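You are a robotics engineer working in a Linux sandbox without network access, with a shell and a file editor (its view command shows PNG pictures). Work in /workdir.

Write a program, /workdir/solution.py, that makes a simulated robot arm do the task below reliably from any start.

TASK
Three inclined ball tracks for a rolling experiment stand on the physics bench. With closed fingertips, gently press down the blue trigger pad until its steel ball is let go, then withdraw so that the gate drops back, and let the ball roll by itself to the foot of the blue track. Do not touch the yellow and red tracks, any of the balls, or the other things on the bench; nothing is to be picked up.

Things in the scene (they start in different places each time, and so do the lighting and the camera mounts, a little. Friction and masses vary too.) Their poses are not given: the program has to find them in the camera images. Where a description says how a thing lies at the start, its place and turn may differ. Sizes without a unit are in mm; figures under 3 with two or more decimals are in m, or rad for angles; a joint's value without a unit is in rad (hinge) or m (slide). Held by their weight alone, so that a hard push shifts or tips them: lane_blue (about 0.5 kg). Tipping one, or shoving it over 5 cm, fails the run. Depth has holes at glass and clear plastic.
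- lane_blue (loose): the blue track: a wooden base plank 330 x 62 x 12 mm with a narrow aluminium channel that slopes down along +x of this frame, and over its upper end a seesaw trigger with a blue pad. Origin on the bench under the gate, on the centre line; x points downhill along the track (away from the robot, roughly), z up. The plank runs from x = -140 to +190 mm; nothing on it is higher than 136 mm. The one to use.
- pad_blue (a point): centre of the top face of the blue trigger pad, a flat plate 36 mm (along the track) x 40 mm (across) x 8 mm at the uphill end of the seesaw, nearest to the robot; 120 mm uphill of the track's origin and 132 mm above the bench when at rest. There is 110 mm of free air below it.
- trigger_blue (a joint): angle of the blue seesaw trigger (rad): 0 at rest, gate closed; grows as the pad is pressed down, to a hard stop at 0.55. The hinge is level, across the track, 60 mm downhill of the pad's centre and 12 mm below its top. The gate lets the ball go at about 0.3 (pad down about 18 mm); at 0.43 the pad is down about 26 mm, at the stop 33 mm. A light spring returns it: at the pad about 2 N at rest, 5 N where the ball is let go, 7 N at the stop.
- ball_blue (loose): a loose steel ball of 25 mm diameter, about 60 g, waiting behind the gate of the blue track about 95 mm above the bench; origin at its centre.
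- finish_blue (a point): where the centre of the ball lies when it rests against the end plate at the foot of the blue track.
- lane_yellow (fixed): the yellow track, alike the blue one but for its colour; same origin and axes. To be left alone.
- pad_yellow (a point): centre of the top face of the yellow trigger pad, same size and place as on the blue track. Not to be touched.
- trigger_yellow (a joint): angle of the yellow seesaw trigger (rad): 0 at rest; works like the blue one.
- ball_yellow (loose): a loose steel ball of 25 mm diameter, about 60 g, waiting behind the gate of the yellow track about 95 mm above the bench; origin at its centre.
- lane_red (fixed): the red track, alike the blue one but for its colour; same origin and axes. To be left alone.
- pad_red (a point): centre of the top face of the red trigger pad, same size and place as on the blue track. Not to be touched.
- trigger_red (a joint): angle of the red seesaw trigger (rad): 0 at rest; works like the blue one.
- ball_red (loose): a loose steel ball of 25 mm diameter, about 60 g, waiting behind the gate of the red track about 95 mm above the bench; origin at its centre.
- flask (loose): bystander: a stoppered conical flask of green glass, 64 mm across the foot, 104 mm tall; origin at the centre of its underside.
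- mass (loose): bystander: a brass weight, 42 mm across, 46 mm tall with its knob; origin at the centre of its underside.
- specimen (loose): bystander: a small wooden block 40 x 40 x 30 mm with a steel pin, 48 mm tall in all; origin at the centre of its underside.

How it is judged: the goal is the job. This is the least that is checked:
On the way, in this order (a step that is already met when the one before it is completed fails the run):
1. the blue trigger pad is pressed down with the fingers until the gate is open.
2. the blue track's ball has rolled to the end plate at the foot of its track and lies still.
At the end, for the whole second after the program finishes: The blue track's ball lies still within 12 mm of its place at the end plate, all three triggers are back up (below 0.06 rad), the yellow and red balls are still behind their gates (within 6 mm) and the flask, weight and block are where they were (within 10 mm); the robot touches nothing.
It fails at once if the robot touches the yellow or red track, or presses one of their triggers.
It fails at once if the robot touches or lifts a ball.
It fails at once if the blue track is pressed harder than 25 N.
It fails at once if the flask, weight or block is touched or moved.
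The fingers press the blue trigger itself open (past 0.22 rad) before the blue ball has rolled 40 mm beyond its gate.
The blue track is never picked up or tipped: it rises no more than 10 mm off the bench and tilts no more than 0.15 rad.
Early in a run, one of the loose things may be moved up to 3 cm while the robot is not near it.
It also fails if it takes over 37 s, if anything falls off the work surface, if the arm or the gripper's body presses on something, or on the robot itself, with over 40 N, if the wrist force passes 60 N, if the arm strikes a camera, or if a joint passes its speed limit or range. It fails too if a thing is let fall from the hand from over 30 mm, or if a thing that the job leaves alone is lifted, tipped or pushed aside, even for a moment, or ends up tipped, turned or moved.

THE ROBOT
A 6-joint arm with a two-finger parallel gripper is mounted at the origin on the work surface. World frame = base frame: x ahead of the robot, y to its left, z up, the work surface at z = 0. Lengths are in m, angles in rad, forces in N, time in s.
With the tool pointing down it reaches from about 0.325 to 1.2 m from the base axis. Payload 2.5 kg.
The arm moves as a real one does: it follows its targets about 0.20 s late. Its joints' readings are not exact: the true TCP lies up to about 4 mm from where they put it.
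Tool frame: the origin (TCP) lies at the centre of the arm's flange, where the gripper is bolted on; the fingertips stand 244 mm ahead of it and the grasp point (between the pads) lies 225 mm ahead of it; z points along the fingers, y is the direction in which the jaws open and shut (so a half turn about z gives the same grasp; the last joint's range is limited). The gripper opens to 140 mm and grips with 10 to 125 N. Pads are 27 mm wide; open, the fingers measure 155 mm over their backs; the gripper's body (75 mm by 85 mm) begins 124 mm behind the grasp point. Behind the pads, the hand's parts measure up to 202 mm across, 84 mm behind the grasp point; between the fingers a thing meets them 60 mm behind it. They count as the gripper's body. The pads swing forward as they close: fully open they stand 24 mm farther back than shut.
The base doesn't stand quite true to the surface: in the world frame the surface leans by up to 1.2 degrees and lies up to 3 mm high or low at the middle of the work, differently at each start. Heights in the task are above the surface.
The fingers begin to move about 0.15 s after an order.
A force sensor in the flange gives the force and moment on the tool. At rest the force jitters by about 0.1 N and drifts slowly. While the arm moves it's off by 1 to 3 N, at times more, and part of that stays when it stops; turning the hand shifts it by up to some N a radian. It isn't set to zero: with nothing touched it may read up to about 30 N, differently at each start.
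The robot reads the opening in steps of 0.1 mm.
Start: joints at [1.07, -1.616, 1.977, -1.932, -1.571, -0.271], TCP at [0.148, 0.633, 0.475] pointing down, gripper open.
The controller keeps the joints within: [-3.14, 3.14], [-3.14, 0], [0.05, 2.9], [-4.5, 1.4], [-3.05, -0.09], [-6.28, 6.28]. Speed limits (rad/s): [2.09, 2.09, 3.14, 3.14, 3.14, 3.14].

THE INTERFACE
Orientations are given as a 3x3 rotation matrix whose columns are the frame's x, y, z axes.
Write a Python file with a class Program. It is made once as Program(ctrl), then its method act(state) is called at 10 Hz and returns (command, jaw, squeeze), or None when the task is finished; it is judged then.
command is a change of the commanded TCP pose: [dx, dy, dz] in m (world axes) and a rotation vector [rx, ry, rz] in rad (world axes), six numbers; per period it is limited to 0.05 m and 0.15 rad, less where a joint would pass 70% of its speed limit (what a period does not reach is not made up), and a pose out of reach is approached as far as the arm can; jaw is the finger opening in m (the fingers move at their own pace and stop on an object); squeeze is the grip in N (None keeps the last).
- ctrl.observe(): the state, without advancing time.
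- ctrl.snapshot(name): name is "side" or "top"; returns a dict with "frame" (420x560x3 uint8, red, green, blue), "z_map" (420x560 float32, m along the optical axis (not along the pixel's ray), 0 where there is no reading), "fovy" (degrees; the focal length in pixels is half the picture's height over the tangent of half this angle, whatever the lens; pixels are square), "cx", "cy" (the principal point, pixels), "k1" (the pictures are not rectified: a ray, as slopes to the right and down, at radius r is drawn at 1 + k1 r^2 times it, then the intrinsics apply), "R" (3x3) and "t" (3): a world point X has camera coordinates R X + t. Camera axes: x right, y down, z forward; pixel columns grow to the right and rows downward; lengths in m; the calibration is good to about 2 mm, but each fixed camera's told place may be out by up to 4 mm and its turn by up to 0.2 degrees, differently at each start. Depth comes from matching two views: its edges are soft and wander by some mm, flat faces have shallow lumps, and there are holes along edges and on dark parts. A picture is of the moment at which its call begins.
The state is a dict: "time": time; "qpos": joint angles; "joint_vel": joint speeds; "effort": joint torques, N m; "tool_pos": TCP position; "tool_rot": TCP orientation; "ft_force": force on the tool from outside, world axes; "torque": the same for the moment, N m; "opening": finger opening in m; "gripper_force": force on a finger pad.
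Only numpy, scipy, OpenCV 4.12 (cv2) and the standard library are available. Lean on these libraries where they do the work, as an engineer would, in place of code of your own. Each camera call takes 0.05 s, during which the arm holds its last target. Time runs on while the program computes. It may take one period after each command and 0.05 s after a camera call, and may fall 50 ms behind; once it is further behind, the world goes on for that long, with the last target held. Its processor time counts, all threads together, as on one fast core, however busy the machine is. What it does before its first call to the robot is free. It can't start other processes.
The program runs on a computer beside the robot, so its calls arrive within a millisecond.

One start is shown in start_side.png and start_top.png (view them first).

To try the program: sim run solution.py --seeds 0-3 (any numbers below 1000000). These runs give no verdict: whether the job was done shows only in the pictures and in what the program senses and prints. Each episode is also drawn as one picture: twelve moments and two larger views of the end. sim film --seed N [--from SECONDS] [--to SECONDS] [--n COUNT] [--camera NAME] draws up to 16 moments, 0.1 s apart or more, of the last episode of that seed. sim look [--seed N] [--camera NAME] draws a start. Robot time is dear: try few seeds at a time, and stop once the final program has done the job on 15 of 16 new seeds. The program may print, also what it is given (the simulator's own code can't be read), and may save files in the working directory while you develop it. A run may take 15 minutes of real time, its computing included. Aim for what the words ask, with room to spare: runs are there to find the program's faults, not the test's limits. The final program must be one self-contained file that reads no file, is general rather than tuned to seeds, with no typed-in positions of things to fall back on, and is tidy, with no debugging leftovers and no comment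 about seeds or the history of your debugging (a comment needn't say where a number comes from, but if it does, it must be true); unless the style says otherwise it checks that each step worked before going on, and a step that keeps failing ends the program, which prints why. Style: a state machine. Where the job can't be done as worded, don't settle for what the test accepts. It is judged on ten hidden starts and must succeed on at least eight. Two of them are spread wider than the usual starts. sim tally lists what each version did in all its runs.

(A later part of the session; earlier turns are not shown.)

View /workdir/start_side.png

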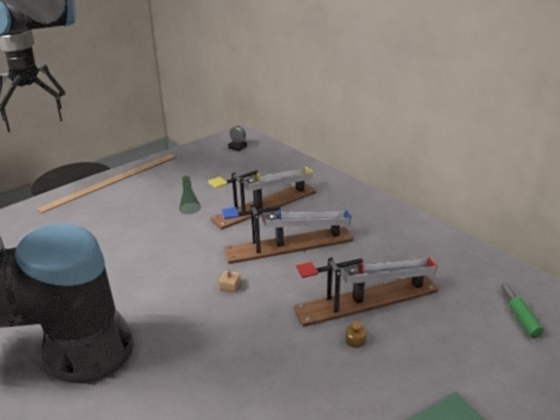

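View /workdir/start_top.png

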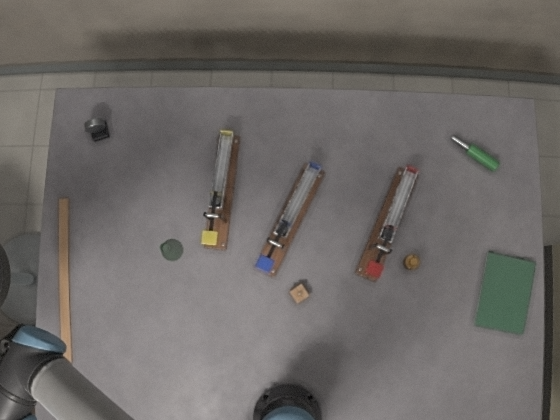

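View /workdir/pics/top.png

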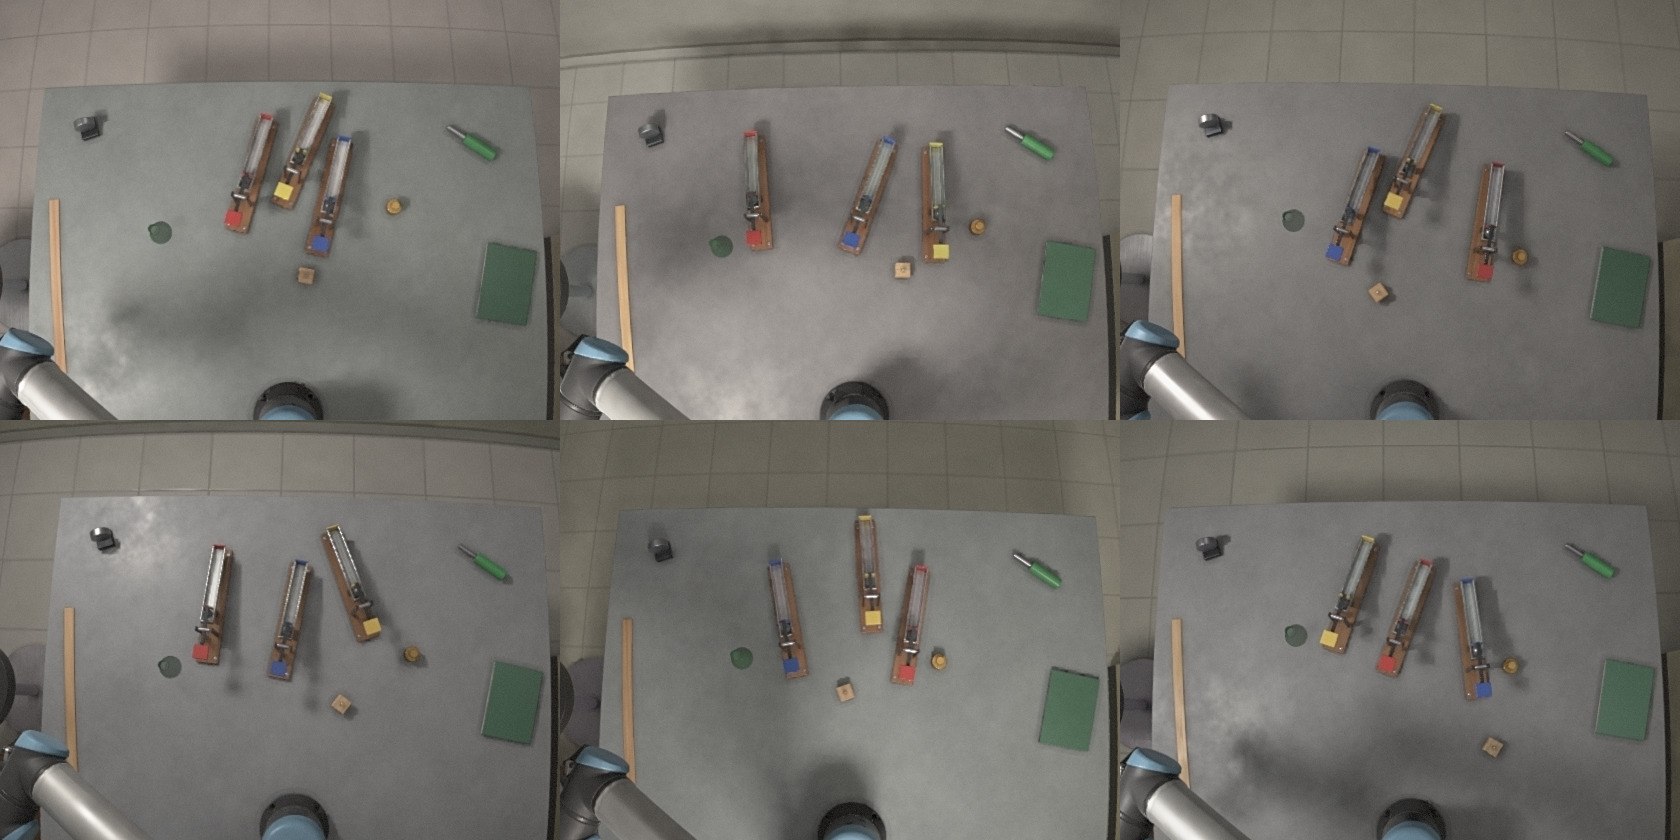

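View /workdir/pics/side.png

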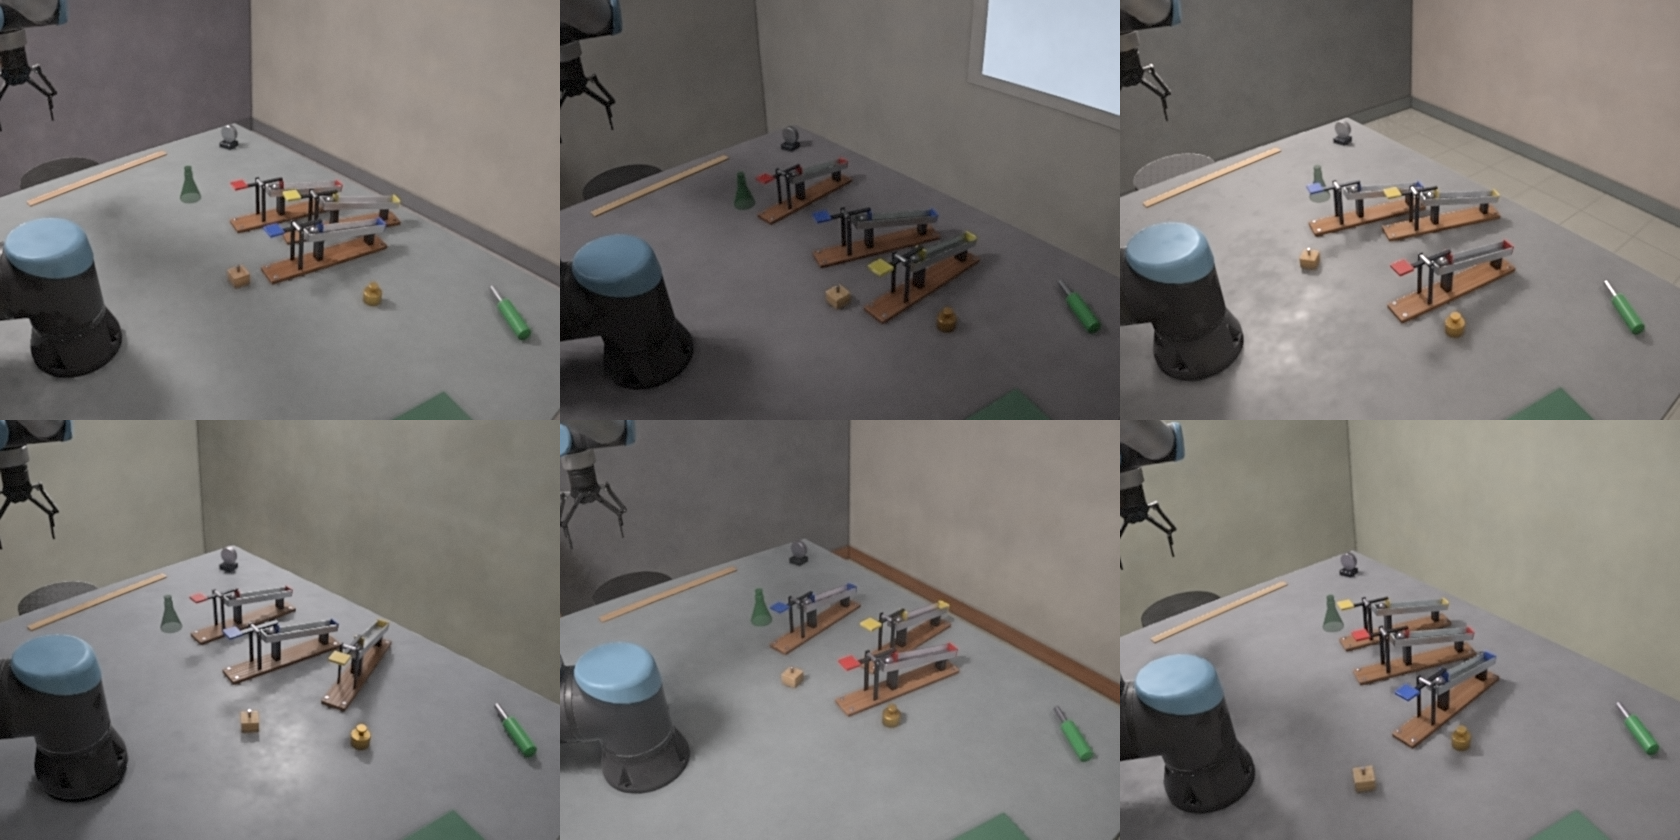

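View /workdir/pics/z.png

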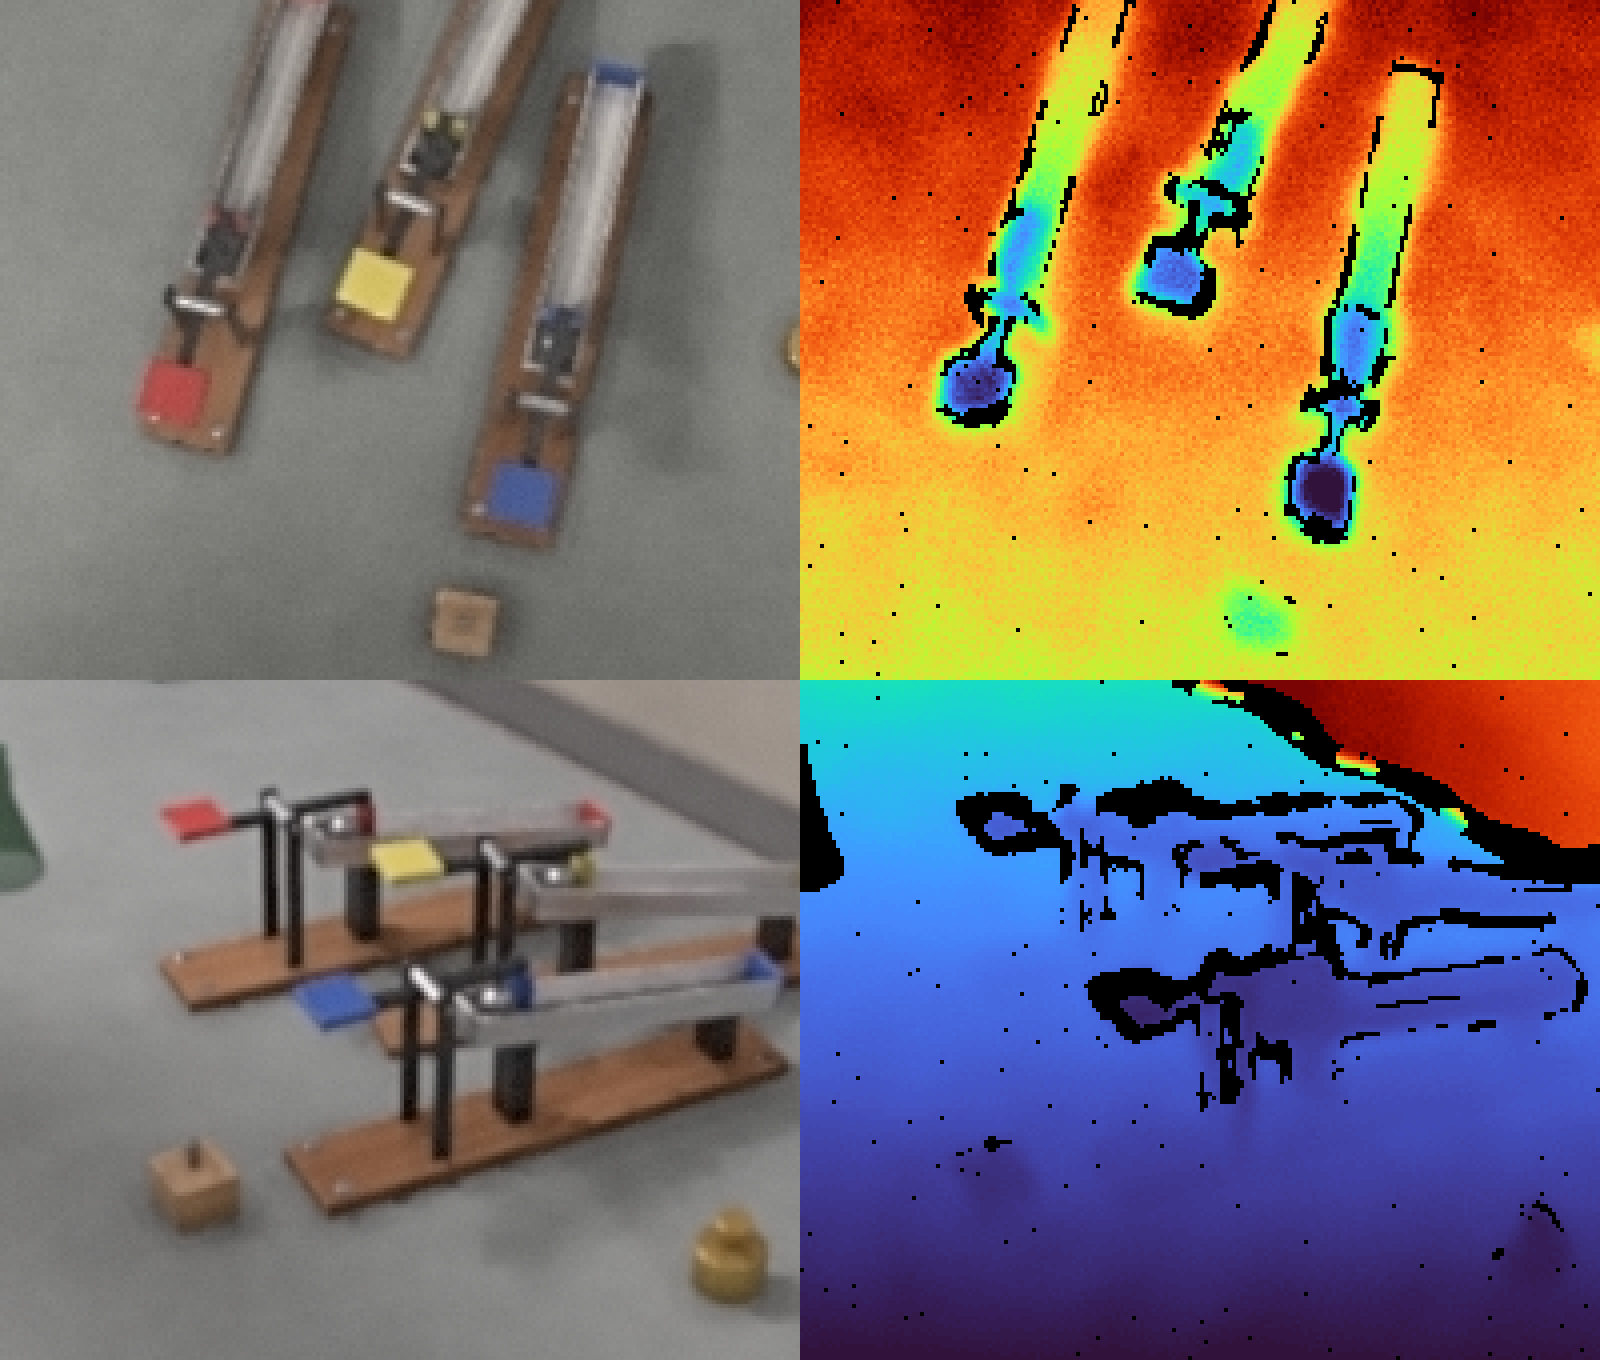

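```bash
cd /workdir; cat > a.py <<'E'
import pickle,cv2,numpy as np
np.set_printoptions(precision=4,suppress=True,linewidth=200)
def rays(s,uv):
    f=210/np.tan(np.radians(s['fovy'])/2);K=np.array([[f,0,s['cx']],[0,f,s['cy']],[0,0,1]])
    p=cv2.undistortPoints(np.asarray(uv,float).reshape(-1,1,2),K,np.array([s['k1'],0,0,0]))[:,0]
    return np.c_[p,np.ones(len(p))]@s['R'], -s['R'].T@s['t']
for i in range(6):
    d=pickle.load(open(f'data/s{i}.pkl','rb'))
    for k in('top','side'):
        s=d[k][0]; v,u=np.mgrid[0:420:5,0:560:5].reshape(2,-1); z=s['z_map'][v,u]
        r,c=rays(s,np.c_[u,v]);P=c+r*z[:,None]
        P=P[(z>0)&(abs(P[:,2])<.03)&(P[:,0]>.2)&(P[:,0]<1)&(abs(P[:,1])<.5)]
        A=np.c_[P[:,:2],np.ones(len(P))];m=np.ones(len(P),bool)
        for th in(.01,.006,.005,.005):
            pl=np.linalg.lstsq(A[m],P[m,2],rcond=None)[0];e=P[:,2]-A@pl;m=abs(e)<th
        print(i,k,pl,pl@[.55,0,1],e[m].std(),c)
        h=cv2.cvtColor(s['frame'],cv2.COLOR_RGB2HSV)
        M=cv2.inRange(h,(105,50,30),(130,255,255))
        n,l,st,ce=cv2.connectedComponentsWithStats(M)
        for j in range(1,n):
            if st[j,4]<8: continue
            v,u=np.nonzero(l==j);z=s['z_map'][v,u];r,c=rays(s,np.c_[u,v]);P=(c+r*z[:,None])[z>0]
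            H=P[:,2]-P[:,:2]@pl[:2]-pl[2]
            nn=np.r_[-pl[:2],1];r,c=rays(s,ce[j]);q=lambda hh:c+r[0]*(pl[2]+hh-nn@c)/(nn@r[0])
            print('   ',st[j,4],ce[j].round(1),np.median(h[v,u],0),len(P),np.percentile(H,[50,90]) if len(P) else None,q(.132),q(.085))
E
python3 a.py
```

```text
0 top [-0.0018  0.0117 -0.0017] -0.002662256313889589 0.0026243005385876844 [ 0.3496 -0.017   1.4665]
    49 [343.6 138. ] [113.  78. 109.] 26 [0.0547 0.0599] [ 0.74   -0.1491  0.1273] [ 0.7538 -0.1537  0.0802]
    216 [320.2 243.2] [114. 107. 137.] 187 [0.1253 0.1365] [ 0.4651 -0.0836  0.1285] [ 0.4692 -0.0859  0.0815]
0 side [-0.0041  0.0141  0.0023] 3.9547436408013045e-06 0.0024489636470781135 [-0.1652 -0.8506  0.7778]
    59 [379.8 221.7] [116.  83. 119.] 50 [0.0613 0.0648] [ 0.6693 -0.2198  0.1284] [ 0.7292 -0.1745  0.0818]
    222 [273.5 230. ] [113.  118.  153.5] 67 [0.1231 0.1268] [ 0.4583 -0.0891  0.1311] [ 0.503  -0.0345  0.0847]
    53 [319.4 226.3] [115.  90.  76.] 53 [0.1051 0.1096] [ 0.5479 -0.1437  0.13  ] [ 0.5991 -0.093   0.0835]
1 top [-0.0194  0.0021  0.0151] 0.004400110811982678 0.002689744766556097 [0.3587 0.0107 1.4899]
    63 [328.7 140.3] [112.  77. 123.] 52 [0.0318 0.0527] [ 0.7335 -0.0989  0.1326] [ 0.7465 -0.1027  0.0854]
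    196 [290.9 239. ] [113.5 110.  138.5] 115 [0.1151 0.1284] [0.474  0.0063 0.1379] [0.478  0.0061 0.0908]
1 side [-0.0168 -0.0007  0.0131] 0.0038790040376232276 0.0024367361889310766 [-0.1526 -0.8265  0.8112]
    226 [261.3 215.9] [113. 128.  90.] 155 [0.1163 0.132 ] [ 0.4685 -0.0153  0.1373] [0.5126 0.0422 0.0895]
    45 [309.  214.9] [114.  85.  46.] 41 [0.1022 0.1056] [ 0.5514 -0.0888  0.1359] [ 0.6013 -0.0365  0.088 ]
    85 [371.8 212.8] [113.  89.  80.] 66 [0.0539 0.0598] [ 0.6634 -0.1839  0.1341] [ 0.7213 -0.1383  0.0861]
    8 [ 88.2 245.5] [105.  54. 102.] 0 None [0.1124 0.1586 0.1431] [0.1312 0.2285 0.0958]
    19 [ 12.4 272.2] [105.  60.  42.] 17 [0.2468 0.2522] [-0.0581  0.1835  0.146 ] [-0.0514  0.2552  0.0988]
2 top [ 0.007   0.0141 -0.0011] 0.0027299785435840546 0.0026538740439573908 [0.3385 0.0064 1.4884]
    46 [252.6 149.7] [115.   78.5  90. ] 40 [0.0483 0.0566] [0.71   0.0946 0.1372] [0.7229 0.0976 0.0903]
    203 [213.8 251.5] [114. 106. 134.] 161 [0.1174 0.1317] [0.4405 0.187  0.1366] [0.444  0.1933 0.0897]
2 side [ 0.0069  0.0177 -0.004 ] -0.0002470055528386167 0.0023805477122380183 [-0.1731 -0.8359  0.8052]
    121 [195.3 188. ] [116.  66. 195.] 83 [0.1265 0.1287] [0.437  0.185  0.1342] [0.4784 0.2542 0.0888]
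    23 [298.1 184.4] [117.  72. 115.] 14 [0.0578 0.0645] [0.6481 0.0241 0.1329] [0.7037 0.0824 0.0873]
3 top [ 0.019   0.0034 -0.014 ] -0.0035061121660919375 0.0026919364884385667 [0.3274 0.0015 1.4843]
    28 [300.1 141.8] [114.   70.   74.5] 28 [0.0377 0.0471] [ 0.7106 -0.0037  0.1315] [ 0.7238 -0.0039  0.0848]
    193 [278.2 247.9] [114. 100. 119.] 136 [0.1259 0.1333] [0.4302 0.0469 0.1264] [0.4338 0.0484 0.0794]
3 side [ 0.0204  0.0046 -0.0144] -0.0031961343864971466 0.0024047279098172577 [-0.2012 -0.8244  0.7621]
    20 [332.1 201.8] [114.   94.5  55. ] 20 [0.0576 0.0607] [ 0.6383 -0.0787  0.1302] [ 0.6988 -0.025   0.0847]
    37 [276.2 207.8] [116.  84.  50.] 31 [0.0952 0.1015] [ 0.5169 -0.0106  0.1281] [0.5686 0.048  0.0824]
    34 [231.7 216. ] [115.  58.  94.] 0 None [0.4146 0.0298 0.1262] [0.4589 0.0913 0.0804]
4 top [-0.0143 -0.0055  0.0096] 0.0017322591612196087 0.0026739902855024986 [0.3522 0.0016 1.4963]
    53 [214.6 142. ] [113.  76.  97.] 53 [0.0472 0.0576] [0.7349 0.2157 0.1299] [0.7482 0.2231 0.0827]
    194 [230.2 245. ] [112. 110. 109.] 154 [0.1192 0.1275] [0.4597 0.1646 0.1341] [0.4634 0.1702 0.087 ]
4 side [-0.0119 -0.0006  0.0091] 0.002559559818307986 0.0024906568428088986 [-0.1406 -0.8509  0.8273]
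    46 [290.2 166.1] [114.  81. 102.] 24 [0.0535 0.057 ] [0.6696 0.1311 0.1331] [0.7252 0.1986 0.0853]
    43 [251.3 176.9] [116.  82.  64.] 19 [0.0965 0.1   ] [0.5506 0.1493 0.1345] [0.5981 0.218  0.0868]
    176 [219.9 187. ] [112.  107.5 124.5] 64 [0.1167 0.1255] [0.4568 0.1573 0.1356] [0.4978 0.2265 0.088 ]
5 top [-0.0011  0.0172 -0.0091] -0.009682375868793053 0.0026293704014857438 [ 0.3435 -0.0038  1.4771]
    49 [346.7 160.3] [113.  79.  97.] 39 [0.0514 0.0551] [ 0.6715 -0.1554  0.1195] [ 0.6829 -0.1607  0.0724]
    227 [363.6 269.3] [113. 112. 129.] 133 [0.1172 0.1313] [ 0.3855 -0.1901  0.1192] [ 0.387  -0.1966  0.0721]
5 side [ 0.0005  0.021  -0.0026] -0.002288847662722424 0.002438959488713816 [-0.1816 -0.8441  0.7878]
    100 [367.5 235.8] [113.   97.  112.5] 74 [0.0546 0.0607] [ 0.6077 -0.219   0.1251] [ 0.6625 -0.1755  0.0791]
    77 [324.8 255.6] [114.  92.  66.] 77 [0.1072 0.1185] [ 0.484  -0.2037  0.1254] [ 0.5302 -0.1592  0.0794]
    315 [287.5 271.6] [113. 124. 160.] 194 [0.1243 0.1314] [ 0.3889 -0.1888  0.1257] [ 0.4285 -0.1433  0.0796]
```

```bash
cd /workdir; cat > probe.py <<'E'
import pickle,cv2,numpy as np
from scipy.spatial.transform import Rotation as Ro
def rays(s,uv):
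    f=210/np.tan(np.radians(s['fovy'])/2);K=np.array([[f,0,s['cx']],[0,f,s['cy']],[0,0,1]])
    p=cv2.undistortPoints(np.asarray(uv,float).reshape(-1,1,2),K,np.array([s['k1'],0,0,0]))[:,0]
    return np.c_[p,np.ones(len(p))]@s['R'], -s['R'].T@s['t']
class Program:
    def __init__(s,c): s.c=c; s.g=s.run(); s.log=[]; s.rec=False
    def act(s,st):
        s.st=st
        d=next(s.g,None)
        e={'st':st,'cmd':s.p.copy()}
        if s.rec: e['top']=s.c.snapshot('top'); e['side']=s.c.snapshot('side')
        s.log.append(e)
        if d is None:
            pickle.dump(s.log,open('data/probe.pkl','wb')); return None
        return d,0.0,20
    def go(s,p,n,rv=np.zeros(3)):
        t=np.linspace(0,1,n+1);w=np.diff(t*t*(3-2*t));d=p-s.p
        for a in w:
            s.p=s.p+a*d; yield np.r_[a*d,a*rv]
    def run(s):
        s.p=s.st['tool_pos'].copy()
        t=s.c.snapshot('top');h=cv2.cvtColor(t['frame'],cv2.COLOR_RGB2HSV)
        n,l,st,ce=cv2.connectedComponentsWithStats(cv2.inRange(h,(105,50,30),(130,255,255)))
        o=np.argsort(-st[:,4]);r,c=rays(t,ce[o[1:3]])
        pad=c+r[0]*(.132-c[2])/r[0,2];end=c+r[1]*(.065-c[2])/r[1,2]
        a=end-pad;a[2]=0;a/=np.linalg.norm(a);print(pad,a)
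        z=np.array([0,0,-1.]);R=np.c_[np.cross(a,z),a,z]
        rv=Ro.from_matrix(R@s.st['tool_rot'].T).as_rotvec()
        p=pad-.004*a+[0,0,.244]
        s.rec=True; yield np.zeros(6); s.rec=False
        yield from s.go(p+[0,0,.1],30,rv)
        yield from s.go(p+[0,0,.02],12)
        yield from s.go(s.p,5)
        s.rec=True; yield np.zeros(6); s.rec=False
        yield from s.go(s.p,4)
        f0=s.st['ft_force'][2]
        for i in range(45):
            s.rec=i>30
            if s.st['ft_force'][2]-f0>9: break
            s.p=s.p+[0,0,-.001]; yield np.array([0,0,-.001,0,0,0])
        yield from s.go(s.p,10)
        yield from s.go(p+[0,0,.1],15)
        yield from s.go(s.p,8)
E
sim run probe.py --seeds 0; python3 -c "
import pickle,numpy as np
np.set_printoptions(precision=4,suppress=True,linewidth=200)
for i,e in enumerate(pickle.load(open('data/probe.pkl','rb'))):
    s=e['st'];print(i,round(s['time'],2),s['tool_pos'],e['cmd'][2].round(4),s['ft_force'].round(2),round(s['opening'],4),round(s['gripper_force'],1),'top' in e)
"; ls pics
```

```text
seed 0: stopped at 18.15 s: the program stopped with an error, or used up its computing time (18.15 s)
  peaks (forces smoothed over 0.04 s; joint_speed as a share of its limit): {'wrist_N': 7.42, 'joint_speed': 0.49}
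  printed:
    Traceback (most recent call last):
      File "/workdir/probe.py", line 16, in act
        pickle.dump(s.log,open('data/probe.pkl','wb')); return None
        ~~~~~~~~~~~^^^^^^^^^^^^^^^^^^^^^^^^^^^^^^^^^^^
    OSError: [Errno 27] File too large
    [ 0.46482191 -0.08337662  0.132     ] [ 0.97130597 -0.23783338  0.        ]
seed 0 drawn, picture: /workdir/pics/film_7_0.png
1 run
film_7_0.png
side.png
top.png
z.png
Traceback (most recent call last):
  File "<string>", line 4, in <module>
    for i,e in enumerate(pickle.load(open('data/probe.pkl','rb'))):
                         ~~~~~~~~~~~^^^^^^^^^^^^^^^^^^^^^^^^^^^^^
_pickle.UnpicklingError: pickle data was truncated
```

View /workdir/pics/film_7_0.png

```bash
cd /workdir; ls -la data; rm data/probe.pkl; sim film --seed 0 --from 6 --to 15 --n 12 --camera side
```

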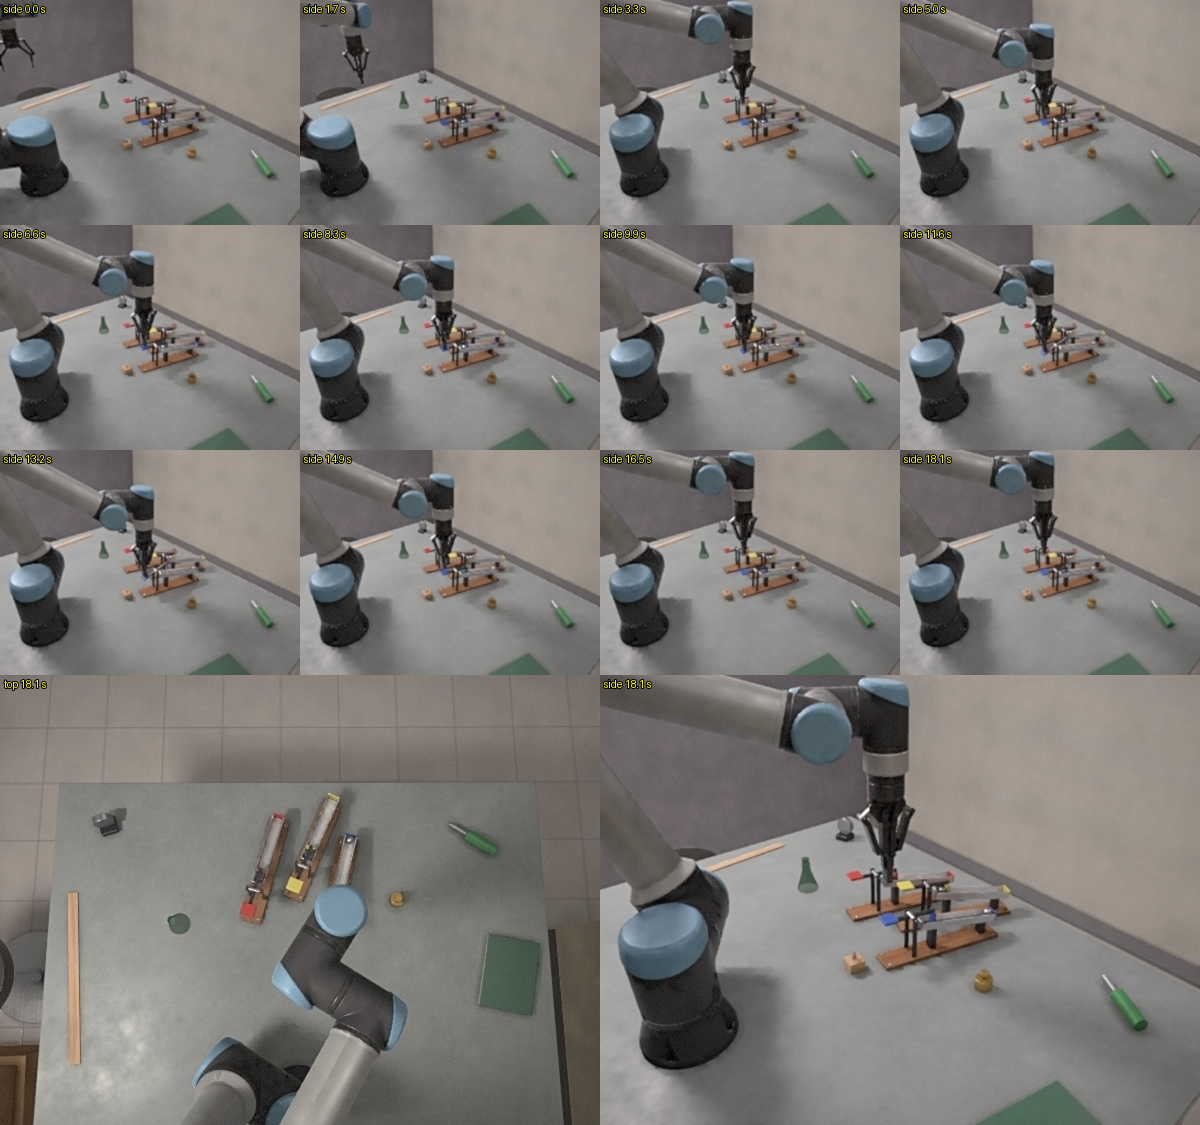

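```text
total 123456
drwxr-xr-x 2 agent agent     4096 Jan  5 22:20 .
drwxr-xr-x 4 agent agent     4096 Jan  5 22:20 ..
-rw-r--r-- 1 agent agent 67108864 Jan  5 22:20 probe.pkl
-rw-r--r-- 1 agent agent  9881130 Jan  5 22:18 s0.pkl
-rw-r--r-- 1 agent agent  9881130 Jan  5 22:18 s1.pkl
-rw-r--r-- 1 agent agent  9881130 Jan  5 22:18 s2.pkl
-rw-r--r-- 1 agent agent  9881130 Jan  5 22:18 s3.pkl
-rw-r--r-- 1 agent agent  9881130 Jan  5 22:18 s4.pkl
-rw-r--r-- 1 agent agent  9881130 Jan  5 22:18 s5.pkl
picture: /workdir/pics/part_0_0.png
```

```bash
cd /workdir; sed -i "s/if s.rec: e\['top'\].*/if s.rec:\n            for k in ('top','side'): e[k]=s.c.snapshot(k)['frame'][110:290,230:410].copy()/" probe.py; sim run probe.py --seeds 0; python3 -c "
import pickle,numpy as np,cv2
np.set_printoptions(precision=4,suppress=True,linewidth=200)
L=pickle.load(open('data/probe.pkl','rb'))
for i,e in enumerate(L):
    s=e['st']
    if i>24 or i%3==0:print(i,round(s['time'],2),s['tool_pos'],e['cmd'][2].round(4),s['ft_force'].round(2),round(s['opening'],4),round(s['gripper_force'],1),'top' in e)
I=[i for i,e in enumerate(L) if 'top' in e][:28]
def t(i):
    a=cv2.resize(L[i]['top'][15:105,90:125,::-1],None,fx=4,fy=4,interpolation=cv2.INTER_CUBIC);cv2.putText(a,str(i),(2,15),0,.5,(0,255,255));return a
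cv2.imwrite('pics/a.png',np.vstack([np.hstack([t(i) for i in I[:14]]),np.hstack([t(i) for i in I[14:28]])]))
t=lambda i:cv2.resize(L[i]['side'][60:170,20:170,::-1],None,fx=5,fy=5,interpolation=cv2.INTER_CUBIC)
cv2.imwrite('pics/b.png',np.vstack([np.hstack([t(I[1]),t(I[3])]),np.hstack([t(I[18]),t(-1)])]))
"
```

View /workdir/pics/a.png

View /workdir/pics/b.png

```text
seed 0: ran (19.45 s)
  peaks (forces smoothed over 0.04 s; joint_speed as a share of its limit): {'wrist_N': 7.42, 'joint_speed': 0.49}
  printed:
    [ 0.46482191 -0.08337662  0.132     ] [ 0.97130597 -0.23783338  0.        ]
seed 0 drawn, picture: /workdir/pics/film_8_0.png
1 run
0 0.0 [0.1481 0.6329 0.4751] 0.4751 [ 2.54  4.37 -7.28] 0.14 0.0 True
3 0.45 [0.1487 0.6315 0.4751] 0.4751 [ 2.29  4.8  -7.52] 0.1052 0.0 False
6 0.75 [0.159  0.6084 0.4752] 0.4752 [ 1.28  5.23 -6.86] 0.0301 0.0 False
9 1.05 [0.1838 0.5532 0.4756] 0.4753 [ 2.02  5.24 -7.7 ] 0.0 0.0 False
12 1.35 [0.2198 0.4726 0.476 ] 0.4754 [ 1.72  5.47 -8.65] 0.0 0.0 False
15 1.65 [0.263  0.3753 0.4762] 0.4755 [ 2.64  6.14 -7.23] 0.0 0.0 False
18 1.95 [0.3094 0.2703 0.4761] 0.4757 [ 3.64  5.18 -7.95] 0.0 0.0 False
21 2.25 [0.355  0.166  0.4758] 0.4758 [ 2.38  4.59 -6.81] 0.0 0.0 False
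24 2.55 [0.3964 0.0702 0.4759] 0.4759 [ 2.58  4.32 -7.73] 0.0 0.0 False
25 2.65 [0.4086 0.0416 0.476 ] 0.4759 [ 2.68  4.41 -7.85] 0.0 0.0 False
26 2.75 [0.4198 0.0153 0.4761] 0.476 [ 2.7   4.95 -8.12] 0.0 0.0 False
27 2.85 [ 0.4299 -0.0085  0.4761] 0.476 [ 2.61  3.4  -7.2 ] 0.0 0.0 False
28 2.95 [ 0.4387 -0.0295  0.4761] 0.476 [ 2.74  4.42 -6.94] 0.0 0.0 False
29 3.05 [ 0.4462 -0.0472  0.4761] 0.476 [ 3.17  3.46 -7.46] 0.0 0.0 False
30 3.15 [ 0.4522 -0.0613  0.4761] 0.476 [ 2.83  4.24 -8.19] 0.0 0.0 False
31 3.25 [ 0.4565 -0.0716  0.4761] 0.4744 [ 2.8   3.85 -7.09] 0.0 0.0 False
32 3.35 [ 0.459  -0.0777  0.4759] 0.4701 [ 2.32  3.67 -7.03] 0.0 0.0 False
33 3.45 [ 0.4602 -0.0806  0.4751] 0.4635 [ 1.98  4.63 -6.89] 0.0 0.0 False
34 3.55 [ 0.4607 -0.0818  0.4725] 0.4553 [ 2.29  4.6  -7.27] 0.0 0.0 False
35 3.65 [ 0.4609 -0.0822  0.4679] 0.4459 [ 2.13  4.76 -7.24] 0.0 0.0 False
36 3.75 [ 0.461  -0.0824  0.4613] 0.436 [ 2.35  4.78 -7.77] 0.0 0.0 False
37 3.85 [ 0.461  -0.0825  0.4532] 0.4261 [ 2.34  4.21 -6.66] 0.0 0.0 False
38 3.95 [ 0.4611 -0.0825  0.4441] 0.4167 [ 2.27  4.67 -7.36] 0.0 0.0 False
39 4.05 [ 0.461  -0.0825  0.4344] 0.4085 [ 2.45  4.67 -7.55] 0.0 0.0 False
40 4.15 [ 0.4611 -0.0825  0.425 ] 0.4019 [ 2.27  4.95 -7.23] 0.0 0.0 False
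41 4.25 [ 0.461  -0.0825  0.4161] 0.3976 [ 2.98  4.17 -6.95] 0.0 0.0 False
42 4.35 [ 0.461  -0.0825  0.4084] 0.396 [ 2.25  3.74 -8.26] 0.0 0.0 False
43 4.45 [ 0.461  -0.0824  0.4025] 0.396 [ 2.82  4.59 -7.98] 0.0 0.0 False
44 4.55 [ 0.4609 -0.0824  0.3988] 0.396 [ 2.65  4.91 -7.39] 0.0 0.0 False
45 4.65 [ 0.4609 -0.0824  0.3971] 0.396 [ 2.29  4.61 -7.54] 0.0 0.0 False
46 4.75 [ 0.4609 -0.0824  0.3964] 0.396 [ 2.27  4.22 -6.9 ] 0.0 0.0 False
47 4.85 [ 0.4609 -0.0824  0.3961] 0.396 [ 2.29  4.21 -7.44] 0.0 0.0 False
48 4.95 [ 0.4609 -0.0824  0.3961] 0.396 [ 2.34  4.76 -7.45] 0.0 0.0 True
49 5.15 [ 0.4609 -0.0824  0.396 ] 0.396 [ 2.    4.59 -7.44] 0.0 0.0 False
50 5.25 [ 0.4609 -0.0824  0.396 ] 0.396 [ 1.9   4.08 -7.4 ] 0.0 0.0 False
51 5.35 [ 0.4609 -0.0824  0.396 ] 0.396 [ 2.33  4.83 -6.91] 0.0 0.0 False
52 5.45 [ 0.4609 -0.0824  0.396 ] 0.396 [ 2.12  4.56 -7.25] 0.0 0.0 False
53 5.55 [ 0.4609 -0.0824  0.396 ] 0.395 [ 2.24  4.28 -7.01] 0.0 0.0 False
54 5.65 [ 0.4609 -0.0824  0.396 ] 0.394 [ 1.9   4.58 -7.05] 0.0 0.0 False
55 5.75 [ 0.4609 -0.0824  0.3955] 0.393 [ 2.55  4.31 -7.25] 0.0 0.0 False
56 5.85 [ 0.4609 -0.0824  0.3947] 0.392 [ 2.49  4.72 -7.41] 0.0 0.0 False
57 5.95 [ 0.4609 -0.0824  0.3938] 0.391 [ 2.93  4.26 -7.35] 0.0 0.0 False
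58 6.05 [ 0.4609 -0.0824  0.3929] 0.39 [ 2.26  4.59 -7.13] 0.0 0.0 False
59 6.15 [ 0.4609 -0.0824  0.3919] 0.389 [ 2.78  4.76 -7.45] 0.0 0.0 False
60 6.25 [ 0.4609 -0.0824  0.3909] 0.388 [ 2.42  4.51 -7.39] 0.0 0.0 False
61 6.35 [ 0.4609 -0.0824  0.3898] 0.387 [ 2.69  4.89 -6.93] 0.0 0.0 False
62 6.45 [ 0.4609 -0.0824  0.3889] 0.386 [ 2.4   4.76 -7.11] 0.0 0.0 False
63 6.55 [ 0.4609 -0.0824  0.3879] 0.385 [ 2.19  4.32 -7.16] 0.0 0.0 False
64 6.65 [ 0.4609 -0.0824  0.3869] 0.384 [ 2.42  4.59 -7.34] 0.0 0.0 False
65 6.75 [ 0.4609 -0.0824  0.3859] 0.383 [ 2.51  5.04 -6.87] 0.0 0.0 False
66 6.85 [ 0.4609 -0.0824  0.3849] 0.382 [ 2.58  4.76 -7.27] 0.0 0.0 False
67 6.95 [ 0.4609 -0.0824  0.3839] 0.381 [ 1.99  4.79 -6.73] 0.0 0.0 False
68 7.05 [ 0.4609 -0.0824  0.3829] 0.38 [ 2.25  4.2  -7.1 ] 0.0 0.0 False
69 7.15 [ 0.4609 -0.0824  0.3819] 0.379 [ 2.07  4.7  -6.99] 0.0 0.0 False
70 7.25 [ 0.4609 -0.0824  0.3809] 0.378 [ 2.53  4.66 -7.85] 0.0 0.0 False
71 7.35 [ 0.4609 -0.0824  0.3799] 0.377 [ 2.84  4.62 -6.99] 0.0 0.0 False
72 7.45 [ 0.4609 -0.0824  0.3789] 0.376 [ 2.88  4.05 -7.42] 0.0 0.0 False
73 7.55 [ 0.4609 -0.0824  0.3779] 0.375 [ 2.87  4.87 -7.02] 0.0 0.0 False
74 7.65 [ 0.4609 -0.0824  0.3769] 0.374 [ 2.88  4.56 -7.21] 0.0 0.0 False
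75 7.75 [ 0.4609 -0.0824  0.3759] 0.373 [ 1.04  5.53 -5.4 ] 0.0 1.1 False
76 7.85 [ 0.4609 -0.0824  0.375 ] 0.372 [ 1.33  5.1  -4.66] -0.0 1.3 False
77 7.95 [ 0.4609 -0.0824  0.374 ] 0.371 [ 1.    5.23 -4.46] -0.0 1.4 False
78 8.05 [ 0.461  -0.0824  0.373 ] 0.37 [ 1.17  5.6  -4.44] -0.0 1.5 False
79 8.15 [ 0.461  -0.0824  0.372 ] 0.369 [ 0.79  5.36 -3.9 ] -0.0 1.6 False
80 8.25 [ 0.461  -0.0824  0.371 ] 0.368 [ 0.49  4.59 -3.39] -0.0 1.7 False
81 8.35 [ 0.461  -0.0824  0.37  ] 0.367 [ 0.29  4.46 -3.03] -0.0 1.8 False
82 8.45 [ 0.461  -0.0824  0.369 ] 0.366 [ 0.48  5.26 -3.07] -0.0 1.8 False
83 8.55 [ 0.461  -0.0824  0.368 ] 0.365 [ 0.48  5.3  -3.61] -0.0 1.9 False
84 8.65 [ 0.461  -0.0824  0.367 ] 0.364 [ 0.59  4.57 -3.58] -0.0 2.0 True
85 8.85 [ 0.461  -0.0824  0.3655] 0.363 [ 0.63  5.35 -3.34] -0.0 2.1 True
86 9.05 [ 0.461  -0.0824  0.3644] 0.362 [-0.02  4.64 -3.22] -0.0 2.2 True
87 9.25 [ 0.461  -0.0824  0.3634] 0.361 [ 0.1   5.19 -2.42] -0.0 2.3 True
88 9.45 [ 0.461  -0.0824  0.3624] 0.36 [ 0.41  5.39 -2.88] -0.0 2.4 True
89 9.65 [ 0.461  -0.0824  0.3614] 0.359 [ 0.34  4.79 -2.28] -0.0 2.5 True
90 9.85 [ 0.461  -0.0825  0.3604] 0.358 [ 1.08  5.27 -1.82] -0.0 2.6 True
91 10.05 [ 0.461  -0.0824  0.3594] 0.357 [ 0.57  5.32 -2.1 ] -0.0 2.6 True
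92 10.25 [ 0.4611 -0.0825  0.3586] 0.356 [ 2.21  5.04 -1.48] -0.0 2.5 True
93 10.45 [ 0.4611 -0.0825  0.3577] 0.355 [ 2.8   5.55 -1.81] -0.0 2.5 True
94 10.65 [ 0.4612 -0.0825  0.3567] 0.354 [ 3.52  5.41 -1.02] 0.0 2.6 True
95 10.85 [ 0.4612 -0.0825  0.3557] 0.353 [ 3.57  5.66 -0.85] 0.0 2.6 True
96 11.05 [ 0.4612 -0.0825  0.3548] 0.352 [ 4.39  5.48 -1.03] 0.0 2.6 True
97 11.25 [ 0.4613 -0.0826  0.3539] 0.351 [ 4.16  4.82 -1.06] 0.0 2.6 True
98 11.45 [ 0.4613 -0.0826  0.353 ] 0.351 [ 4.44  4.95 -0.78] 0.0 2.6 True
99 11.65 [ 0.4613 -0.0826  0.352 ] 0.351 [ 4.36  4.9  -0.14] 0.0 2.7 True
100 11.85 [ 0.4613 -0.0826  0.3518] 0.351 [ 4.66  4.59 -0.13] 0.0 2.7 True
101 12.05 [ 0.4613 -0.0826  0.3518] 0.351 [ 4.63  4.7  -0.31] 0.0 2.7 True
102 12.25 [ 0.4613 -0.0826  0.3518] 0.351 [ 5.07  4.78 -0.26] 0.0 2.7 True
103 12.45 [ 0.4613 -0.0826  0.3518] 0.351 [ 4.86  4.58 -0.17] 0.0 2.7 True
104 12.65 [ 0.4613 -0.0826  0.3518] 0.351 [ 5.07  4.73 -0.11] 0.0 2.7 True
105 12.85 [ 0.4613 -0.0826  0.3517] 0.351 [ 4.81  4.68 -0.24] 0.0 2.7 True
106 13.05 [ 0.4613 -0.0826  0.3517] 0.351 [ 4.92  4.7  -0.25] 0.0 2.7 True
107 13.25 [ 0.4613 -0.0826  0.3518] 0.351 [ 4.95  4.68 -0.04] 0.0 2.7 True
108 13.45 [ 0.4613 -0.0826  0.3518] 0.3526 [ 4.75  4.75 -0.15] 0.0 2.7 True
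109 13.65 [ 0.4613 -0.0826  0.3518] 0.3571 [ 4.82  4.75 -0.64] 0.0 2.7 True
110 13.85 [ 0.4612 -0.0826  0.3531] 0.364 [ 3.65  4.73 -1.01] 0.0 2.7 True
111 14.05 [ 0.4611 -0.0825  0.3567] 0.3729 [ 0.8   4.78 -2.82] -0.0 2.7 True
112 14.25 [ 0.461  -0.0825  0.363 ] 0.3834 [ 1.02  4.38 -3.88] -0.0 2.2 True
113 14.45 [ 0.4611 -0.0825  0.3715] 0.395 [ 3.82  3.63 -5.96] 0.0 1.2 True
114 14.65 [ 0.461  -0.0824  0.3814] 0.4073 [ 2.48  4.52 -8.85] 0.0 0.0 True
115 14.85 [ 0.461  -0.0824  0.3927] 0.4197 [ 2.3   4.29 -8.68] 0.0 0.0 True
116 15.05 [ 0.461  -0.0824  0.4047] 0.432 [ 2.19  3.83 -7.55] 0.0 0.0 True
117 15.25 [ 0.461  -0.0824  0.4171] 0.4436 [ 2.65  4.76 -8.34] 0.0 0.0 True
118 15.45 [ 0.461  -0.0824  0.4294] 0.4541 [ 2.71  5.2  -8.08] 0.0 0.0 True
119 15.65 [ 0.461  -0.0825  0.4411] 0.463 [ 3.25  4.03 -8.69] 0.0 0.0 True
120 15.85 [ 0.461  -0.0825  0.4518] 0.4699 [ 1.93  4.65 -7.84] 0.0 0.0 True
121 16.05 [ 0.461  -0.0824  0.461 ] 0.4744 [ 2.11  4.25 -8.  ] 0.0 0.0 True
122 16.25 [ 0.461  -0.0824  0.4683] 0.476 [ 2.51  4.16 -7.49] 0.0 0.0 True
123 16.45 [ 0.4609 -0.0824  0.4733] 0.476 [ 2.63  4.49 -8.09] 0.0 0.0 True
124 16.65 [ 0.4609 -0.0824  0.4755] 0.476 [ 2.36  4.9  -7.85] 0.0 0.0 True
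125 16.85 [ 0.4609 -0.0824  0.4759] 0.476 [ 2.28  5.03 -8.  ] 0.0 0.0 True
126 17.05 [ 0.4609 -0.0824  0.476 ] 0.476 [ 2.53  4.47 -8.14] 0.0 0.0 True
127 17.25 [ 0.4609 -0.0824  0.476 ] 0.476 [ 1.94  4.88 -8.13] 0.0 0.0 True
128 17.45 [ 0.4609 -0.0824  0.476 ] 0.476 [ 2.38  4.72 -7.86] 0.0 0.0 True
129 17.65 [ 0.4609 -0.0824  0.476 ] 0.476 [ 2.41  4.4  -8.37] 0.0 0.0 True
130 17.85 [ 0.4609 -0.0824  0.476 ] 0.476 [ 2.3   4.74 -8.64] 0.0 0.0 True
131 18.05 [ 0.4609 -0.0824  0.4761] 0.476 [ 2.52  4.57 -8.13] 0.0 0.0 True
```

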